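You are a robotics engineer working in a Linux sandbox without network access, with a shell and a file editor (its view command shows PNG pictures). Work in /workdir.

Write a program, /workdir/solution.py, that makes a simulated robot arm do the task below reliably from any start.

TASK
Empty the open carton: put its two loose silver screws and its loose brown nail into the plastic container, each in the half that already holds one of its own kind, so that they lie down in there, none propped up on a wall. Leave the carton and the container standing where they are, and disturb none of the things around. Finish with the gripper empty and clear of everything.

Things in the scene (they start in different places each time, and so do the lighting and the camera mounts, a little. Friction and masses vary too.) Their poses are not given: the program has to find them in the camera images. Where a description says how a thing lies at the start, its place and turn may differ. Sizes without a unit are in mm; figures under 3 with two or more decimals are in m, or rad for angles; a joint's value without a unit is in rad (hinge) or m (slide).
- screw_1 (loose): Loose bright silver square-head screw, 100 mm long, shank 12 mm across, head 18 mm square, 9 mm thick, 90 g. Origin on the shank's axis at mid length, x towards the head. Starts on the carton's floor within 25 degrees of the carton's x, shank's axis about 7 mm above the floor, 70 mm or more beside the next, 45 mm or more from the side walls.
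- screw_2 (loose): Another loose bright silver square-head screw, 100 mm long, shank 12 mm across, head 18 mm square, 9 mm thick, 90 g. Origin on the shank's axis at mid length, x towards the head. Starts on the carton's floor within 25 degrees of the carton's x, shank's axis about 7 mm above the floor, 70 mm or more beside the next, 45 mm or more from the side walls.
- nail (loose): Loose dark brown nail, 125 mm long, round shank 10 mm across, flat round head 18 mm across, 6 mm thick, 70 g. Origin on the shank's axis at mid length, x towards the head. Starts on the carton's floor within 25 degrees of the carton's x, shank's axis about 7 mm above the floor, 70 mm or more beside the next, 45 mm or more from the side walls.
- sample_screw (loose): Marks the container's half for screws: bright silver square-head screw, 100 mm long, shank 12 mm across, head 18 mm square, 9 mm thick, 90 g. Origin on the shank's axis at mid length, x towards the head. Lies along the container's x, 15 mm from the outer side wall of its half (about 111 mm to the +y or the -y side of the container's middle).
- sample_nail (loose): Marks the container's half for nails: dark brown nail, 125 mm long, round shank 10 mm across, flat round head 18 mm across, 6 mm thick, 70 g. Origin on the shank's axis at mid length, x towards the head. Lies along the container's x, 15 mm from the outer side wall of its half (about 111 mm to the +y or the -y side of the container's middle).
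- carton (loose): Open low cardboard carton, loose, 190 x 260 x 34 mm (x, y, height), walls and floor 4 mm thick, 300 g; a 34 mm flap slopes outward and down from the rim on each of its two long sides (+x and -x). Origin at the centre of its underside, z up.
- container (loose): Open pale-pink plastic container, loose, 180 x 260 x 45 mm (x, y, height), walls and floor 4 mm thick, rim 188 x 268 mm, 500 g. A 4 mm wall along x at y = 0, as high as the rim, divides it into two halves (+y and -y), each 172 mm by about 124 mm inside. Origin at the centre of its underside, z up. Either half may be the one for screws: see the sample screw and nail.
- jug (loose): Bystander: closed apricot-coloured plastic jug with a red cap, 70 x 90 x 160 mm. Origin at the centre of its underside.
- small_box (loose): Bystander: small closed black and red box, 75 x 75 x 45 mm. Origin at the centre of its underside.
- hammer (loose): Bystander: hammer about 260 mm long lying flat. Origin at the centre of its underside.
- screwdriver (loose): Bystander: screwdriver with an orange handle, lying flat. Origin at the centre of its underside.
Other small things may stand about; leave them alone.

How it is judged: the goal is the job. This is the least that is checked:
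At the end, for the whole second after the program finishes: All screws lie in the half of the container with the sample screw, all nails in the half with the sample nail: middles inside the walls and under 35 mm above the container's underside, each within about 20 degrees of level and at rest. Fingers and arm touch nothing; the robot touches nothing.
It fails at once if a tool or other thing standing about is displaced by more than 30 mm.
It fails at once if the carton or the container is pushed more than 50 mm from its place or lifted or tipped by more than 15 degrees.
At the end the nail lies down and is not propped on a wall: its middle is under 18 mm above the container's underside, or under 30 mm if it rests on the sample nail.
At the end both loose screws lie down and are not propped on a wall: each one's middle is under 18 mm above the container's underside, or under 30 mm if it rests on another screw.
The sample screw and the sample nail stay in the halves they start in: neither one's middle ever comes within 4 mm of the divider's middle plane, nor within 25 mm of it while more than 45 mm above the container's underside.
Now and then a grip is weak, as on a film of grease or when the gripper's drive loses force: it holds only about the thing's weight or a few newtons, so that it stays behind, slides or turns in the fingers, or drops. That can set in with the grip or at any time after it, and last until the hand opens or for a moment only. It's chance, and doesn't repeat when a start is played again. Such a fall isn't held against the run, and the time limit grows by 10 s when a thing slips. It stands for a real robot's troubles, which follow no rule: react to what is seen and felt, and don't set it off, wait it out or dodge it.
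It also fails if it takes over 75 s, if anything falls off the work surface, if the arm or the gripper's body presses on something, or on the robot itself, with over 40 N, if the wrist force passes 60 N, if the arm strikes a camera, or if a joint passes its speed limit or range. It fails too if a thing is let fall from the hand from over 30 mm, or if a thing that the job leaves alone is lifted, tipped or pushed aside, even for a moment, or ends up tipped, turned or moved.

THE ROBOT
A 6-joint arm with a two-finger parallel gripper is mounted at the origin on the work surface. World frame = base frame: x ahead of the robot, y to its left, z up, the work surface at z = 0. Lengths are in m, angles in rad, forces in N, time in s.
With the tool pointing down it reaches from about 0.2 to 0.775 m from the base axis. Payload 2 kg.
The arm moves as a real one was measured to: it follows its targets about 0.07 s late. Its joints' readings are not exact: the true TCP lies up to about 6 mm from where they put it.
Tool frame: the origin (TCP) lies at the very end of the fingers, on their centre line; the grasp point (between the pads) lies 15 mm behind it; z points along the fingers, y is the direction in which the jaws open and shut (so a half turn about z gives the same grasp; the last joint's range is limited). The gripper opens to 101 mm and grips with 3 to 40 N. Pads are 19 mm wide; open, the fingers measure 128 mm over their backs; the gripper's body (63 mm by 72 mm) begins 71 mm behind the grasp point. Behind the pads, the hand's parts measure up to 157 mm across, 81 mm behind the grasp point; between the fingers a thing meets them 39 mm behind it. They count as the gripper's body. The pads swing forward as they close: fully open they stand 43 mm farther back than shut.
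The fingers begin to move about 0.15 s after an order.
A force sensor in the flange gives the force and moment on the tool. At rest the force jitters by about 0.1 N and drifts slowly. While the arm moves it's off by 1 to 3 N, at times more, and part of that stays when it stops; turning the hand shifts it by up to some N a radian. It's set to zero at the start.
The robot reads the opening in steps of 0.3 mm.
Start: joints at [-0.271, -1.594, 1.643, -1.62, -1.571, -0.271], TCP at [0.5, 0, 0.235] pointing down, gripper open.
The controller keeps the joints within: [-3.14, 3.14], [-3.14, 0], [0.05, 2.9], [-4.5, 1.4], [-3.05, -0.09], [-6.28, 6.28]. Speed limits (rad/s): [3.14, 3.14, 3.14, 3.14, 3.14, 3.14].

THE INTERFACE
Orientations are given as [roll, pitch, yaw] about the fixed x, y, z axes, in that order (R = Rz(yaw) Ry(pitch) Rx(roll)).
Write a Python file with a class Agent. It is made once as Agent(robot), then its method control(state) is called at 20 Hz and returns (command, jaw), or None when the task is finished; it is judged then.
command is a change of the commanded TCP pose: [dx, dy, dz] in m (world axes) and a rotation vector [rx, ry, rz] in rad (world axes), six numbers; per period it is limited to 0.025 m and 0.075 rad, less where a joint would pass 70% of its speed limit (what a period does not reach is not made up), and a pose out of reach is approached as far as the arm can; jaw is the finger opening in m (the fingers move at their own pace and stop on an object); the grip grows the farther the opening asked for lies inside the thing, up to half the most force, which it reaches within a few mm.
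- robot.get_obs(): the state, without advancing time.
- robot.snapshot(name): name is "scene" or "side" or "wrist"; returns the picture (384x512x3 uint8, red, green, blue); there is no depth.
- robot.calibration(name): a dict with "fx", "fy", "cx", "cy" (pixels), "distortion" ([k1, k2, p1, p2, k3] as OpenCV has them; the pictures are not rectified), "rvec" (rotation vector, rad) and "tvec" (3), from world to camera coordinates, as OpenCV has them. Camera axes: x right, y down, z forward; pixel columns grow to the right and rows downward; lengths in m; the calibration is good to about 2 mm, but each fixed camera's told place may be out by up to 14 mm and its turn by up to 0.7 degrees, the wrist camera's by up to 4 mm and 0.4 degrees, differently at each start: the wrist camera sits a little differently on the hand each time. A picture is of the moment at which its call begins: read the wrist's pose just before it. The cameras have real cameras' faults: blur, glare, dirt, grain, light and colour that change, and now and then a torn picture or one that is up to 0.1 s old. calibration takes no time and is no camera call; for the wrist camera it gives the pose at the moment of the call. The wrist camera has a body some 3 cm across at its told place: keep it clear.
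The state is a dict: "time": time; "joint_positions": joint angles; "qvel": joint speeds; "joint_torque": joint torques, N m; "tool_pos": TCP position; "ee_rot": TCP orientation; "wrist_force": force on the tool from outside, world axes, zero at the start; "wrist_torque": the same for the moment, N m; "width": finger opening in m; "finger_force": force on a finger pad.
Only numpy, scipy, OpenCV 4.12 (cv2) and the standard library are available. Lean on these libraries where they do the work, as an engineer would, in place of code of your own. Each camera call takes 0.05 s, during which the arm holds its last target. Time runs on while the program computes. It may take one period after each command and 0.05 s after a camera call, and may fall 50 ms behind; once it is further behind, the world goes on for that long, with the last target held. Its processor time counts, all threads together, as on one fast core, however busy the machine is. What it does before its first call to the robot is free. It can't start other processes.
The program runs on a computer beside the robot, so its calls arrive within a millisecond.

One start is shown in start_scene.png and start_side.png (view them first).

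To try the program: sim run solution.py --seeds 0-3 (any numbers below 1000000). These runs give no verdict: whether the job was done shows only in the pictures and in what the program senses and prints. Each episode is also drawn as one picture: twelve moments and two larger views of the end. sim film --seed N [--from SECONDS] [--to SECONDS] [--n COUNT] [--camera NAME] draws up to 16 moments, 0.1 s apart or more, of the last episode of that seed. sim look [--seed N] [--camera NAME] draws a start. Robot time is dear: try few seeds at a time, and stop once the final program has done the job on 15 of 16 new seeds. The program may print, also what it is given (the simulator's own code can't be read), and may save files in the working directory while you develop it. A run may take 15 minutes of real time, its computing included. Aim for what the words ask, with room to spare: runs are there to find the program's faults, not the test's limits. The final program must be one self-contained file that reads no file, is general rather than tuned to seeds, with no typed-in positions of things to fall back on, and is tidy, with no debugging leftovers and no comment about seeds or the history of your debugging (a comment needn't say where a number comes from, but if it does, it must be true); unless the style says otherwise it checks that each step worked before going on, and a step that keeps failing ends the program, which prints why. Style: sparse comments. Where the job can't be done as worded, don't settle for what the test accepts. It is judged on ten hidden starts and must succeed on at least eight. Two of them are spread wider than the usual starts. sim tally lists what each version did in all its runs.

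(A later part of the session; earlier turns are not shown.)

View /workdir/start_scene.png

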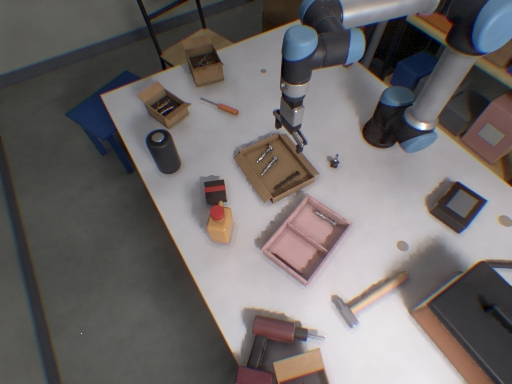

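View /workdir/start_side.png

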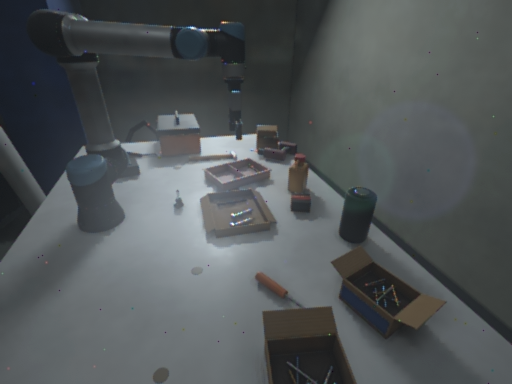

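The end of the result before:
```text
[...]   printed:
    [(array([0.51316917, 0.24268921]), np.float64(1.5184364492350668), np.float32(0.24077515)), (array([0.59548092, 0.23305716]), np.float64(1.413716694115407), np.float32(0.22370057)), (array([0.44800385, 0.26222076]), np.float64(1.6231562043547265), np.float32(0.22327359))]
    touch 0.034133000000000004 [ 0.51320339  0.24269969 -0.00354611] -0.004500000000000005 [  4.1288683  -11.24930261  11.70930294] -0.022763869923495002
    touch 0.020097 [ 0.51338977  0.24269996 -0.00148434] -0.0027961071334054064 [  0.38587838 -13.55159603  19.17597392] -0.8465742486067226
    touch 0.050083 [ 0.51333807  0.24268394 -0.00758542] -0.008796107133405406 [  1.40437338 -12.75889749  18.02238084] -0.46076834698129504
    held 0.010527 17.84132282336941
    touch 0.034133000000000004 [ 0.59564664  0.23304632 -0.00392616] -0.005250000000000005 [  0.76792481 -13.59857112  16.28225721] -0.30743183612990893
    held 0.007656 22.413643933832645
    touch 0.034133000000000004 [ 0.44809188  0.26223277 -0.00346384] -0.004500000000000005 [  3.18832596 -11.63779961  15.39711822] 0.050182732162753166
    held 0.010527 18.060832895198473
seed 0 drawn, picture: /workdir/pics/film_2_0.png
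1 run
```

```bash
cd /workdir; cat > show.py <<'E'
import pickle,glob,sys,cv2,numpy as np
from scipy.spatial.transform import Rotation as R
np.set_printoptions(precision=4,suppress=True,linewidth=200)
pics,log=pickle.load(open(sorted(glob.glob('d/e_*'))[-1],'rb'))
T=[]
for tag,st,c,im in pics[1:]:
    Rm=R.from_rotvec(c['rvec']).as_matrix(); Rt=R.from_euler('xyz',st['ee_rot']).as_matrix()
    print(tag,st['tool_pos'],Rt.T@(-Rm.T@c['tvec']-st['tool_pos']),R.from_matrix(Rm@Rt).as_rotvec())
    im=im[...,::-1].copy();cv2.putText(im,tag,(5,20),0,.7,(0,0,255),2);T.append(im)
while len(T)%4:T.append(T[0]*0)
cv2.imwrite('m.png',np.vstack([np.hstack(T[k:k+4]) for k in range(0,len(T),4)]))
for st,p,y,j in log:
    if 7.4<st['time']<15.5: print(round(st['time'],2),st['tool_pos'],p,j,round(st['width'],4),round(st['finger_force'],1),st['wrist_force'].round(1),st['wrist_torque'].round(2))
E
python3 show.py
```

View /workdir/m.png

```text
start [0.5   0.    0.235] [ 0.0899  0.0112 -0.1711] [ 0.3151  0.3169 -1.5477]
container [ 0.533  -0.2129  0.2   ] [ 0.0899  0.0112 -0.1711] [ 0.3151  0.3169 -1.5477]
carton [0.4814 0.2554 0.24  ] [ 0.0899  0.0112 -0.1711] [ 0.3151  0.3169 -1.5477]
pre [0.5148 0.2726 0.08  ] [ 0.0899  0.0112 -0.1711] [ 0.3152  0.3169 -1.5477]
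down [0.5132 0.2427 0.0016] [ 0.0899  0.0112 -0.1711] [ 0.3152  0.3169 -1.5477]
shut [0.5134 0.2427 0.0017] [ 0.0899  0.0112 -0.1711] [ 0.3152  0.3169 -1.5477]
held [0.5131 0.2427 0.085 ] [ 0.0899  0.0112 -0.1711] [ 0.3151  0.3169 -1.5477]
carry [0.5497 0.0089 0.0849] [ 0.0899  0.0112 -0.1711] [ 0.3151  0.3169 -1.5477]
pre [0.6002 0.2627 0.08  ] [ 0.0899  0.0112 -0.1711] [ 0.3151  0.3169 -1.5477]
down [0.5956 0.2331 0.0007] [ 0.0899  0.0112 -0.1711] [ 0.3152  0.3169 -1.5477]
shut [0.5956 0.2331 0.0011] [ 0.0899  0.0112 -0.1711] [ 0.3151  0.3169 -1.5477]
held [0.5955 0.2331 0.085 ] [ 0.0899  0.0112 -0.1711] [ 0.3151  0.3169 -1.5477]
carry [ 0.5628 -0.2756  0.0848] [ 0.0899  0.0112 -0.1711] [ 0.3152  0.3169 -1.5477]
pre [0.4464 0.2922 0.08  ] [ 0.0899  0.0112 -0.1711] [ 0.3151  0.3169 -1.5477]
down [0.4481 0.2622 0.0012] [ 0.0899  0.0112 -0.1711] [ 0.3151  0.3169 -1.5477]
shut [0.4482 0.2622 0.0018] [ 0.0899  0.0112 -0.1711] [ 0.3152  0.3169 -1.5477]
held [0.448  0.2622 0.085 ] [ 0.0899  0.0112 -0.1711] [ 0.3151  0.3169 -1.5477]
carry [ 0.6621 -0.2058  0.0848] [ 0.0899  0.0112 -0.1711] [ 0.3152  0.3169 -1.5477]
container2 [ 0.533  -0.2129  0.2   ] [ 0.0899  0.0112 -0.1711] [ 0.3151  0.3169 -1.5477]
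container3 [ 0.5501 -0.1659  0.17  ] [ 0.0899  0.0112 -0.1711] [ 0.3152  0.3169 -1.5477]
table [0.503  0.0246 0.2   ] [ 0.0899  0.0112 -0.1711] [ 0.3151  0.3169 -1.5477]
table2 [0.5167 0.0622 0.12  ] [ 0.0899  0.0112 -0.1711] [ 0.3151  0.3169 -1.5477]
7.43 [0.5132 0.2427 0.0011] [0.5132 0.2427 0.0023] 0.034 0.0341 0.0 [  7.1 -11.1  -0.4] [-0.38 -0.23 -0.07]
7.48 [0.5133 0.2427 0.0021] [0.5132 0.2427 0.0025] 0.034 0.0341 0.0 [  7.6 -11.1  -0.6] [-0.39 -0.25 -0.08]
7.53 [0.5133 0.2427 0.0025] [0.5132 0.2427 0.0025] 0.02 0.0341 0.0 [  7.6 -10.8  -0.6] [-0.37 -0.26 -0.08]
7.58 [0.5133 0.2427 0.0025] [0.5132 0.2427 0.0025] 0.02 0.0341 0.0 [  7.8 -10.8  -0.7] [-0.37 -0.25 -0.07]
7.63 [0.5132 0.2427 0.0025] [0.5132 0.2427 0.0025] 0.02 0.0341 0.0 [  7.6 -10.7  -0.7] [-0.36 -0.24 -0.07]
7.68 [0.5132 0.2427 0.0025] [0.5132 0.2427 0.0025] 0.02 0.029 0.0 [  7.6 -10.7  -0.8] [-0.36 -0.26 -0.07]
7.73 [0.5132 0.2427 0.0025] [0.5132 0.2427 0.0025] 0.02 0.0226 0.0 [  7.8 -10.5  -0.8] [-0.37 -0.27 -0.07]
7.78 [0.5132 0.2427 0.0025] [0.5132 0.2427 0.0025] 0.02 0.0201 0.0 [  7.8 -10.6  -1. ] [-0.38 -0.26 -0.09]
7.83 [0.5132 0.2427 0.0025] [0.5132 0.2427 0.0025] 0.02 0.0201 0.0 [  7.6 -10.6  -0.6] [-0.37 -0.26 -0.06]
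7.88 [0.5132 0.2427 0.0025] [0.5132 0.2427 0.0025] 0.02 0.0201 0.0 [  7.7 -10.9  -0.7] [-0.35 -0.25 -0.07]
7.93 [0.5132 0.2427 0.0025] [0.5132 0.2427 0.0025] 0.02 0.0201 0.0 [  7.9 -10.6  -0.9] [-0.35 -0.26 -0.07]
7.98 [0.5132 0.2427 0.0025] [0.5132 0.2427 0.0025] 0.02 0.0201 0.0 [  7.9 -10.6  -0.9] [-0.36 -0.25 -0.08]
8.03 [0.5132 0.2427 0.0025] [0.5132 0.2427 0.0025] 0.02 0.0201 0.0 [  7.6 -10.7  -0.8] [-0.37 -0.26 -0.07]
8.08 [0.5132 0.2427 0.0025] [0.5132 0.2427 0.0025] 0.02 0.0201 0.0 [  7.9 -10.6  -0.8] [-0.37 -0.25 -0.06]
8.13 [0.5132 0.2427 0.0025] [0.5132 0.2427 0.0025] 0.02 0.0201 0.0 [  7.9 -10.6  -1. ] [-0.37 -0.25 -0.08]
8.18 [0.5132 0.2427 0.0025] [0.5132 0.2427 0.0025] 0.02 0.0201 0.0 [  7.8 -10.7  -0.7] [-0.37 -0.27 -0.08]
8.23 [0.5132 0.2427 0.0025] [0.5132 0.2427 0.0025] 0.02 0.0201 0.0 [  7.9 -10.6  -0.7] [-0.37 -0.26 -0.09]
8.28 [0.5132 0.2427 0.0025] [0.5132 0.2427 0.0025] 0.02 0.0201 0.0 [  7.7 -10.6  -0.8] [-0.36 -0.25 -0.08]
8.33 [0.5132 0.2427 0.0024] [0.5132 0.2427 0.0017] 0.02 0.0201 0.0 [  7.8 -11.1  -0.3] [-0.37 -0.25 -0.07]
8.38 [0.5132 0.2427 0.0019] [0.5132 0.2427 0.001 ] 0.02 0.0201 0.0 [  7.3 -10.7  -0.3] [-0.38 -0.24 -0.08]
8.43 [0.5132 0.2427 0.0012] [0.5132 0.2427 0.0002] 0.02 0.0201 0.0 [  7.  -11.1  -0.3] [-0.38 -0.25 -0.08]
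8.48 [0.5132 0.2427 0.0004] [ 0.5132  0.2427 -0.0005] 0.02 0.0201 0.0 [  7.5 -11.   -0. ] [-0.39 -0.27 -0.08]
8.53 [ 0.5132  0.2427 -0.0004] [ 0.5132  0.2427 -0.0013] 0.02 0.0201 0.0 [  7.5 -10.4  -0.3] [-0.37 -0.25 -0.09]
8.58 [ 0.5132  0.2427 -0.0011] [ 0.5132  0.2427 -0.002 ] 0.02 0.0201 0.0 [  7.2 -10.5  -0.3] [-0.38 -0.24 -0.07]
8.63 [ 0.5134  0.2427 -0.0015] [ 0.5132  0.2427 -0.0028] 0.02 0.0201 9.9 [  0.4 -13.6  19.2] [-1.12  2.26 -0.03]
8.68 [ 0.5135  0.2427 -0.0016] [ 0.5132  0.2427 -0.0027] 0.02 0.0204 13.2 [ -2.9 -14.4  26. ] [-1.48  3.38 -0.02]
8.73 [ 0.5135  0.2427 -0.0015] [ 0.5132  0.2427 -0.0021] 0.02 0.0204 9.8 [ -0.5 -13.7  19.5] [-1.29  2.59 -0.04]
8.78 [ 0.5134  0.2427 -0.0013] [ 0.5132  0.2427 -0.0009] 0.02 0.0201 3.0 [  4.1 -12.    5.9] [-0.77  0.93 -0.05]
8.83 [ 0.5132  0.2427 -0.0008] [0.5132 0.2427 0.0005] 0.02 0.0201 0.0 [  6.9 -10.7  -0.7] [-0.36 -0.23 -0.09]
8.88 [0.5132 0.2427 0.0003] [0.5132 0.2427 0.0017] 0.02 0.0201 0.0 [  6.9 -10.6  -0.6] [-0.38 -0.22 -0.07]
8.93 [0.5132 0.2427 0.0014] [0.5132 0.2427 0.0023] 0.02 0.0201 0.0 [  6.3 -10.9  -0.1] [-0.38 -0.24 -0.08]
8.98 [0.5132 0.2427 0.0022] [0.5132 0.2427 0.0025] 0.02 0.0201 0.0 [  6.5 -11.4   0.2] [-0.39 -0.21 -0.09]
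9.03 [0.5132 0.2427 0.0025] [0.5132 0.2427 0.0025] 0.05 0.0201 0.0 [  6.5 -11.5  -0. ] [-0.4  -0.22 -0.09]
9.08 [0.5132 0.2427 0.0025] [0.5132 0.2427 0.0025] 0.05 0.0201 0.0 [  6.1 -11.5  -0.3] [-0.4  -0.2  -0.08]
9.13 [0.5132 0.2427 0.0025] [0.5132 0.2427 0.0025] 0.05 0.0201 0.0 [  6.4 -11.4  -0.4] [-0.38 -0.21 -0.08]
9.18 [0.5132 0.2427 0.0025] [0.5132 0.2427 0.0025] 0.05 0.0252 0.0 [  6.3 -11.4  -0.2] [-0.4  -0.21 -0.09]
9.23 [0.5132 0.2427 0.0025] [0.5132 0.2427 0.0025] 0.05 0.0313 0.0 [  6.3 -11.4  -0.3] [-0.39 -0.2  -0.09]
9.28 [0.5132 0.2427 0.0025] [0.5132 0.2427 0.0025] 0.05 0.0376 0.0 [  6.4 -11.4  -0.2] [-0.4  -0.2  -0.08]
9.33 [0.5132 0.2427 0.0025] [0.5132 0.2427 0.0025] 0.05 0.044 0.0 [  6.4 -11.3  -0.2] [-0.39 -0.22 -0.07]
9.38 [0.5132 0.2427 0.0025] [0.5132 0.2427 0.0025] 0.05 0.0494 0.0 [  6.6 -11.2  -0.3] [-0.4  -0.23 -0.09]
9.43 [0.5132 0.2427 0.0025] [0.5132 0.2427 0.0025] 0.05 0.0501 0.0 [  6.5 -11.5  -0.3] [-0.4  -0.22 -0.09]
9.48 [0.5132 0.2427 0.0025] [0.5132 0.2427 0.0025] 0.05 0.0501 0.0 [  6.5 -11.4  -0.4] [-0.41 -0.22 -0.07]
9.53 [0.5132 0.2427 0.0025] [0.5132 0.2427 0.0025] 0.05 0.0501 0.0 [  6.6 -11.5  -0.5] [-0.39 -0.21 -0.08]
9.58 [0.5132 0.2427 0.0025] [0.5132 0.2427 0.0025] 0.05 0.0501 0.0 [  6.4 -11.5  -0.4] [-0.39 -0.21 -0.08]
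9.63 [0.5132 0.2427 0.0025] [0.5132 0.2427 0.0025] 0.05 0.0501 0.0 [  6.5 -11.3  -0.5] [-0.39 -0.22 -0.09]
9.68 [0.5132 0.2427 0.0025] [0.5132 0.2427 0.0025] 0.05 0.0501 0.0 [  6.5 -11.4  -0.4] [-0.39 -0.22 -0.08]
9.73 [0.5132 0.2427 0.0025] [0.5132 0.2427 0.0025] 0.05 0.0501 0.0 [  6.4 -11.3  -0.4] [-0.41 -0.22 -0.09]
9.78 [0.5132 0.2427 0.0025] [0.5132 0.2427 0.0025] 0.05 0.0501 0.0 [  6.4 -11.5  -0.5] [-0.4  -0.22 -0.09]
9.83 [0.5132 0.2427 0.0024] [0.5132 0.2427 0.0017] 0.05 0.0501 0.0 [  6.5 -11.4   0.1] [-0.38 -0.23 -0.08]
9.88 [0.5132 0.2427 0.0019] [0.5132 0.2427 0.001 ] 0.05 0.0501 0.0 [  6.4 -11.6  -0.1] [-0.39 -0.22 -0.07]
9.93 [0.5132 0.2427 0.0012] [0.5132 0.2427 0.0002] 0.05 0.0501 0.0 [  6.1 -11.4   0.3] [-0.4  -0.23 -0.1 ]
9.98 [0.5132 0.2427 0.0004] [ 0.5132  0.2427 -0.0005] 0.05 0.0501 0.0 [  6.3 -11.6   0.2] [-0.41 -0.23 -0.07]
10.03 [ 0.5132  0.2427 -0.0004] [ 0.5132  0.2427 -0.0013] 0.05 0.0501 0.0 [  6.3 -11.   -0.3] [-0.39 -0.2  -0.08]
10.08 [ 0.5132  0.2427 -0.0011] [ 0.5132  0.2427 -0.002 ] 0.05 0.0501 0.0 [  6.7 -10.6   0.2] [-0.37 -0.23 -0.09]
10.13 [ 0.5132  0.2427 -0.0019] [ 0.5132  0.2427 -0.0028] 0.05 0.0501 0.0 [  7.3 -10.6   0.2] [-0.37 -0.24 -0.08]
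10.18 [ 0.5132  0.2427 -0.0026] [ 0.5132  0.2427 -0.0035] 0.05 0.0501 0.0 [  7.1 -10.7   0.2] [-0.39 -0.24 -0.08]
10.23 [ 0.5132  0.2427 -0.0034] [ 0.5132  0.2427 -0.0043] 0.05 0.0501 0.0 [  6.8 -11.    0.2] [-0.38 -0.25 -0.08]
10.28 [ 0.5132  0.2427 -0.0041] [ 0.5132  0.2427 -0.005 ] 0.05 0.0501 0.0 [  7.2 -11.4   0.1] [-0.4  -0.24 -0.09]
10.33 [ 0.5132  0.2427 -0.0049] [ 0.5132  0.2427 -0.0058] 0.05 0.0501 0.0 [  7.3 -11.1   0.2] [-0.38 -0.26 -0.08]
10.38 [ 0.5132  0.2427 -0.0056] [ 0.5132  0.2427 -0.0065] 0.05 0.0501 0.0 [  6.7 -11.    0.4] [-0.39 -0.24 -0.07]
10.43 [ 0.5132  0.2427 -0.0064] [ 0.5132  0.2427 -0.0073] 0.05 0.0501 0.0 [  7.1 -10.9   0.2] [-0.37 -0.24 -0.08]
10.48 [ 0.5132  0.2427 -0.0071] [ 0.5132  0.2427 -0.008 ] 0.05 0.0501 0.0 [  7.2 -10.4   0.2] [-0.38 -0.24 -0.09]
10.53 [ 0.5133  0.2427 -0.0076] [ 0.5132  0.2427 -0.0088] 0.05 0.0501 9.0 [  1.4 -12.8  18. ] [-1.01  2.07  0.01]
10.58 [ 0.5135  0.2427 -0.0077] [ 0.5132  0.2427 -0.0086] 0.05 0.0504 12.1 [ -1.5 -13.8  24.5] [-1.33  3.16  0.04]
10.63 [ 0.5134  0.2427 -0.0076] [ 0.5132  0.2427 -0.0077] 0.05 0.0504 7.6 [  1.3 -13.1  15.6] [-1.06  2.04  0.03]
10.68 [ 0.5132  0.2427 -0.0072] [ 0.5132  0.2427 -0.0059] 0.05 0.0501 0.1 [  6.9 -10.7   0.1] [-0.39 -0.14 -0.07]
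10.73 [ 0.5131  0.2427 -0.006 ] [ 0.5132  0.2427 -0.0032] 0.05 0.0501 0.0 [  6.8 -11.   -0.5] [-0.38 -0.22 -0.06]
10.78 [ 0.5131  0.2427 -0.0037] [ 0.5132  0.2427 -0.0005] 0.05 0.0501 0.0 [  6.2 -11.1  -0.1] [-0.36 -0.24 -0.08]
10.83 [ 0.5132  0.2427 -0.0012] [0.5132 0.2427 0.0014] 0.05 0.0501 0.0 [  6.6 -11.    0. ] [-0.37 -0.23 -0.07]
10.88 [0.5133 0.2427 0.0009] [0.5132 0.2427 0.0023] 0.05 0.0501 0.0 [  6.7 -10.6   0.5] [-0.37 -0.23 -0.08]
10.93 [0.5133 0.2427 0.0021] [0.5132 0.2427 0.0025] 0.05 0.0501 0.0 [  6.9 -10.9  -0.8] [-0.36 -0.23 -0.07]
10.98 [0.5133 0.2427 0.0025] [0.5132 0.2427 0.0024] 0.034 0.0501 0.0 [  7.2 -10.7  -0.9] [-0.36 -0.21 -0.07]
11.03 [0.5133 0.2427 0.0025] [0.5132 0.2427 0.0022] 0.034 0.0501 0.0 [  7.  -10.8  -1. ] [-0.37 -0.24 -0.07]
11.08 [0.5132 0.2427 0.0023] [0.5132 0.2427 0.002 ] 0.034 0.0501 0.0 [  6.9 -10.9  -1.3] [-0.37 -0.22 -0.08]
11.13 [0.5132 0.2427 0.0021] [0.5132 0.2427 0.0017] 0.034 0.045 0.0 [  6.8 -11.1  -1.2] [-0.38 -0.24 -0.08]
11.18 [0.5132 0.2427 0.0018] [0.5132 0.2427 0.0015] 0.034 0.0386 0.0 [  6.7 -10.8  -1.5] [-0.38 -0.22 -0.07]
11.23 [0.5132 0.2427 0.0016] [0.5132 0.2427 0.0015] 0.034 0.0341 0.0 [  6.7 -10.7  -1.2] [-0.37 -0.2  -0.09]
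11.33 [0.5132 0.2427 0.0015] [0.5132 0.2427 0.0015] 0 0.0341 0.0 [  6.3 -11.   -1.1] [-0.38 -0.2  -0.08]
11.38 [0.5132 0.2427 0.0015] [0.5132 0.2427 0.0015] 0 0.0341 0.0 [  6.3 -11.   -1.1] [-0.38 -0.2  -0.08]
11.43 [0.5132 0.2427 0.0015] [0.5132 0.2427 0.0015] 0 0.0341 0.0 [  6.4 -10.7  -1.1] [-0.37 -0.21 -0.09]
11.48 [0.5132 0.2427 0.0015] [0.5132 0.2427 0.0015] 0 0.029 0.0 [  6.4 -10.9  -1.3] [-0.37 -0.21 -0.08]
11.53 [0.5132 0.2427 0.0015] [0.5132 0.2427 0.0015] 0 0.0226 0.0 [  6.3 -11.   -1. ] [-0.38 -0.19 -0.08]
11.58 [0.5132 0.2427 0.0015] [0.5132 0.2427 0.0015] 0 0.0163 0.0 [  6.5 -11.   -1.3] [-0.38 -0.2  -0.07]
11.63 [0.5133 0.2427 0.0015] [0.5132 0.2427 0.0015] 0 0.0105 17.2 [  6.  -11.6   6.3] [-0.6  -0.1  -0.14]
11.68 [0.5134 0.2427 0.0017] [0.5132 0.2427 0.0015] 0 0.0105 18.3 [  6.7 -11.2   1.7] [-0.47 -0.28 -0.1 ]
11.73 [0.5134 0.2427 0.0017] [0.5132 0.2427 0.0015] 0 0.0105 18.3 [  6.8 -11.2   1.4] [-0.46 -0.29 -0.12]
11.78 [0.5134 0.2427 0.0017] [0.5132 0.2427 0.0015] 0 0.0105 18.3 [  7.  -11.2   1.5] [-0.46 -0.3  -0.12]
11.83 [0.5134 0.2427 0.0017] [0.5132 0.2427 0.0015] 0 0.0105 18.3 [  6.7 -11.2   1.4] [-0.44 -0.3  -0.11]
11.88 [0.5134 0.2427 0.0017] [0.5132 0.2427 0.0015] 0 0.0105 18.3 [  6.6 -11.2   1.5] [-0.46 -0.3  -0.11]
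11.93 [0.5134 0.2427 0.0017] [0.5132 0.2427 0.0015] 0 0.0105 18.3 [  6.8 -11.2   1.5] [-0.45 -0.29 -0.09]
11.98 [0.5134 0.2427 0.0017] [0.5132 0.2427 0.0015] 0 0.0105 18.3 [  6.9 -11.2   1.5] [-0.45 -0.31 -0.1 ]
12.03 [0.5134 0.2427 0.0017] [0.5132 0.2427 0.0015] 0 0.0105 18.3 [  6.8 -11.3   1.4] [-0.46 -0.29 -0.12]
12.08 [0.5134 0.2427 0.0017] [0.5132 0.2427 0.0015] 0 0.0105 18.3 [  6.7 -11.3   1.6] [-0.45 -0.3  -0.12]
12.18 [0.5134 0.2427 0.0017] [0.5132 0.2427 0.002 ] 0 0.0105 18.1 [  7.  -10.9   0.2] [-0.37 -0.38 -0.1 ]
12.23 [0.5132 0.2427 0.0021] [0.5132 0.2427 0.0041] 0 0.0105 17.8 [  6.5 -10.7  -2.5] [-0.39 -0.2  -0.08]
12.28 [0.5129 0.2426 0.0038] [0.5132 0.2427 0.0087] 0 0.0105 17.8 [  6.3 -10.6  -3.1] [-0.4  -0.19 -0.08]
12.33 [0.5127 0.2426 0.0077] [0.5132 0.2427 0.0159] 0 0.0105 17.8 [  6.8 -10.3  -2.1] [-0.37 -0.21 -0.08]
12.38 [0.5127 0.2426 0.0142] [0.5132 0.2427 0.0247] 0 0.0105 17.8 [  6.1 -10.9  -2.9] [-0.41 -0.18 -0.09]
12.43 [0.5128 0.2426 0.0225] [0.5132 0.2427 0.0339] 0 0.0105 17.8 [  7.  -10.2  -2. ] [-0.36 -0.26 -0.07]
12.48 [0.513  0.2426 0.0316] [0.5132 0.2427 0.0432] 0 0.0105 17.8 [  7.4 -10.1  -1. ] [-0.38 -0.26 -0.08]
12.53 [0.5131 0.2427 0.041 ] [0.5132 0.2427 0.0525] 0 0.0105 17.8 [ 6.7 -9.2 -1.4] [-0.37 -0.22 -0.08]
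12.58 [0.5132 0.2427 0.0504] [0.5132 0.2427 0.0618] 0 0.0105 17.8 [  7.4 -10.2  -1.8] [-0.38 -0.25 -0.08]
12.63 [0.5132 0.2427 0.0596] [0.5132 0.2427 0.0706] 0 0.0105 17.8 [  6.  -10.5  -0.8] [-0.39 -0.22 -0.07]
12.68 [0.5133 0.2427 0.0684] [0.5132 0.2427 0.0777] 0 0.0105 17.8 [  6.4 -11.6  -1. ] [-0.4  -0.23 -0.09]
12.73 [0.5134 0.2427 0.0759] [0.5132 0.2427 0.0824] 0 0.0105 17.8 [  6.4 -11.1   0. ] [-0.38 -0.21 -0.09]
12.78 [0.5135 0.2428 0.0812] [0.5132 0.2427 0.0845] 0 0.0105 17.8 [  7.1 -10.3  -0. ] [-0.36 -0.27 -0.08]
12.83 [0.5135 0.2428 0.084 ] [0.5132 0.2427 0.085 ] 0 0.0105 17.8 [  7.1 -11.   -0.2] [-0.39 -0.26 -0.06]
12.88 [0.5134 0.2428 0.085 ] [0.5132 0.2427 0.085 ] 0 0.0105 17.8 [  7.  -11.   -0.9] [-0.39 -0.25 -0.1 ]
12.93 [0.5132 0.2427 0.0851] [0.5132 0.2427 0.085 ] 0 0.0105 17.8 [  7.  -11.2  -1.4] [-0.4  -0.23 -0.08]
12.98 [0.5132 0.2427 0.085 ] [0.5132 0.2427 0.085 ] 0 0.0105 17.8 [  7.2 -11.4  -1.3] [-0.4  -0.23 -0.08]
13.03 [0.5131 0.2427 0.085 ] [0.5132 0.2427 0.085 ] 0 0.0105 17.8 [  7.3 -11.4  -1.3] [-0.39 -0.24 -0.07]
13.13 [0.5131 0.2426 0.0849] [0.5133 0.2421 0.085 ] 0 0.0105 17.8 [  7.2 -11.1  -1.1] [-0.36 -0.25 -0.09]
13.18 [0.5132 0.2419 0.0849] [0.5137 0.2394 0.085 ] 0 0.0105 17.8 [  7.  -10.1  -1. ] [-0.24 -0.23 -0.08]
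13.23 [0.5136 0.2395 0.0849] [0.5146 0.2335 0.085 ] 0 0.0105 17.8 [ 6.8 -9.4 -1.5] [-0.14 -0.2  -0.07]
13.28 [0.5143 0.2344 0.0849] [0.516  0.2244 0.085 ] 0 0.0105 17.8 [ 6.3 -9.6 -1.9] [-0.12 -0.15 -0.1 ]
13.33 [0.5157 0.2262 0.0849] [0.5178 0.2133 0.085 ] 0 0.0105 17.8 [ 5.9 -9.  -1.1] [-0.14 -0.17 -0.07]
13.38 [0.5173 0.2157 0.0849] [0.5196 0.2015 0.085 ] 0 0.0105 17.8 [ 7.  -9.8 -1.9] [-0.26 -0.22 -0.08]
13.43 [0.5192 0.2042 0.0849] [0.5215 0.1898 0.085 ] 0 0.0105 17.8 [ 6.1 -9.9 -0.5] [-0.36 -0.21 -0.08]
13.48 [0.521  0.1924 0.0849] [0.5233 0.178  0.085 ] 0 0.0105 17.8 [ 5.8 -9.7 -1.1] [-0.38 -0.21 -0.08]
13.53 [0.5229 0.1806 0.0849] [0.5251 0.1663 0.085 ] 0 0.0105 17.8 [ 6.6 -9.  -2.1] [-0.36 -0.23 -0.07]
13.58 [0.5247 0.1688 0.0849] [0.527  0.1545 0.085 ] 0 0.0105 17.8 [  7.3 -10.9  -1.3] [-0.39 -0.24 -0.08]
13.63 [0.5266 0.157  0.0849] [0.5288 0.1427 0.085 ] 0 0.0105 17.8 [  6.1 -11.2  -2.2] [-0.4  -0.2  -0.09]
13.68 [0.5284 0.1453 0.0849] [0.5307 0.131  0.085 ] 0 0.0105 17.8 [  7.4 -10.4  -1. ] [-0.38 -0.21 -0.06]
13.73 [0.5303 0.1335 0.0849] [0.5325 0.1192 0.085 ] 0 0.0105 17.8 [  6.9 -10.2  -1. ] [-0.39 -0.25 -0.07]
13.78 [0.5322 0.1218 0.085 ] [0.5343 0.1075 0.085 ] 0 0.0105 17.8 [  6.7 -10.4  -0.3] [-0.36 -0.22 -0.07]
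13.83 [0.534  0.11   0.0849] [0.5362 0.0957 0.085 ] 0 0.0105 17.8 [  5.7 -11.4  -1. ] [-0.39 -0.22 -0.08]
13.88 [0.5358 0.0983 0.0849] [0.538  0.0839 0.085 ] 0 0.0105 17.8 [  6.  -10.5  -1.4] [-0.33 -0.22 -0.06]
13.93 [0.5376 0.0865 0.0849] [0.5399 0.0722 0.085 ] 0 0.0105 17.8 [  5.6 -11.2  -1.3] [-0.38 -0.2  -0.1 ]
13.98 [0.5395 0.0747 0.0849] [0.5417 0.0604 0.085 ] 0 0.0105 17.8 [  6.4 -10.2   0.3] [-0.36 -0.23 -0.08]
14.03 [0.5413 0.063  0.0849] [0.5436 0.0487 0.085 ] 0 0.0105 17.8 [ 6.1 -9.7 -0.8] [-0.36 -0.22 -0.09]
14.08 [0.5432 0.0512 0.0849] [0.5454 0.0369 0.085 ] 0 0.0105 17.8 [  6.6 -10.    0.3] [-0.39 -0.24 -0.08]
14.13 [0.545  0.0396 0.0849] [0.5471 0.0258 0.085 ] 0 0.0105 17.8 [  6.4 -10.5  -1.4] [-0.4  -0.21 -0.08]
14.18 [0.5467 0.0284 0.0849] [0.5486 0.0167 0.085 ] 0 0.0105 17.8 [  6.7 -11.3  -0.6] [-0.53 -0.25 -0.07]
14.23 [0.5482 0.0191 0.0849] [0.5495 0.0108 0.085 ] 0 0.0105 17.8 [  6.1 -11.8  -1.1] [-0.61 -0.25 -0.08]
14.28 [0.5492 0.0124 0.0849] [0.5499 0.0081 0.085 ] 0 0.0105 17.8 [  7.2 -12.3  -1.2] [-0.67 -0.27 -0.08]
14.33 [0.5497 0.0089 0.0849] [0.55   0.0075 0.085 ] 0 0.0105 17.8 [  7.  -11.9  -1.2] [-0.58 -0.26 -0.06]
14.43 [0.55   0.0073 0.0848] [0.55   0.0075 0.0845] 0 0.0105 17.8 [  7.  -11.2  -1.3] [-0.39 -0.25 -0.09]
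14.48 [0.55   0.0074 0.0844] [0.55   0.0075 0.0824] 0 0.0105 17.8 [  6.9 -10.8  -0.2] [-0.38 -0.24 -0.09]
14.53 [0.5501 0.0074 0.0825] [0.55   0.0075 0.0778] 0 0.0105 17.8 [  6.9 -10.8   0.7] [-0.38 -0.23 -0.07]
14.58 [0.5503 0.0074 0.0785] [0.55   0.0075 0.0708] 0 0.0105 17.8 [  7.4 -10.8  -0.4] [-0.38 -0.25 -0.08]
14.63 [0.5503 0.0074 0.0722] [0.55   0.0075 0.0621] 0 0.0105 17.8 [  7.  -11.2  -0.3] [-0.37 -0.23 -0.08]
14.68 [0.5503 0.0075 0.064 ] [0.55   0.0075 0.0529] 0 0.0105 17.8 [  6.5 -10.5  -0.5] [-0.38 -0.22 -0.07]
14.73 [0.5501 0.0075 0.055 ] [0.55   0.0075 0.0442] 0 0.0105 17.8 [  6.6 -11.3  -0.7] [-0.38 -0.22 -0.08]
14.78 [0.55   0.0075 0.0463] [0.55   0.0075 0.0372] 0 0.0105 17.8 [  7.1 -10.8  -0.7] [-0.4  -0.23 -0.09]
14.83 [0.5497 0.0076 0.0389] [0.55   0.0075 0.0326] 0 0.0105 17.8 [  6.3 -11.1  -2.2] [-0.4  -0.24 -0.09]
14.88 [0.5496 0.0076 0.0336] [0.55   0.0075 0.0305] 0 0.0105 17.8 [  7.  -11.7  -2.7] [-0.37 -0.23 -0.08]
14.93 [0.5496 0.0076 0.0309] [0.55   0.0075 0.03  ] 0 0.0105 17.8 [  7.1 -10.9  -2.2] [-0.37 -0.23 -0.08]
14.98 [0.5497 0.0076 0.0299] [0.55   0.0075 0.03  ] 0.034 0.0105 17.8 [  6.6 -10.6  -1.6] [-0.37 -0.22 -0.08]
15.03 [0.5498 0.0075 0.0298] [0.55   0.0075 0.03  ] 0.034 0.0105 17.8 [  6.8 -10.8  -0.9] [-0.37 -0.23 -0.06]
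15.08 [0.5499 0.0075 0.0298] [0.55   0.0075 0.03  ] 0.034 0.0105 17.8 [  6.5 -10.6  -0.7] [-0.38 -0.23 -0.09]
15.13 [0.5499 0.0075 0.0299] [0.55   0.0075 0.03  ] 0.034 0.0156 0.0 [  6.3 -10.7   0.4] [-0.38 -0.23 -0.09]
15.18 [0.55   0.0075 0.03  ] [0.55   0.0075 0.03  ] 0.034 0.0217 0.0 [  6.3 -10.8   0.4] [-0.39 -0.23 -0.08]
15.23 [0.55   0.0075 0.03  ] [0.55   0.0075 0.03  ] 0.034 0.0281 0.0 [  6.5 -11.2   0.4] [-0.38 -0.22 -0.07]
15.28 [0.55   0.0075 0.03  ] [0.55   0.0075 0.03  ] 0.034 0.0335 0.0 [  6.6 -10.9   0.4] [-0.37 -0.22 -0.09]
15.33 [0.55   0.0075 0.03  ] [0.55   0.0075 0.03  ] 0.034 0.0341 0.0 [  6.5 -10.9   0.3] [-0.38 -0.22 -0.08]
15.38 [0.55   0.0075 0.03  ] [0.55   0.0075 0.03  ] 0.034 0.0341 0.0 [  6.4 -11.    0.2] [-0.38 -0.24 -0.08]
15.43 [0.55   0.0075 0.03  ] [0.55   0.0075 0.03  ] 0.034 0.0341 0.0 [  6.4 -10.9   0.3] [-0.38 -0.22 -0.08]
15.48 [0.5499 0.0075 0.0301] [0.55   0.0075 0.0308] 0.034 0.0341 0.0 [  6.1 -10.9   0.1] [-0.38 -0.21 -0.08]
```

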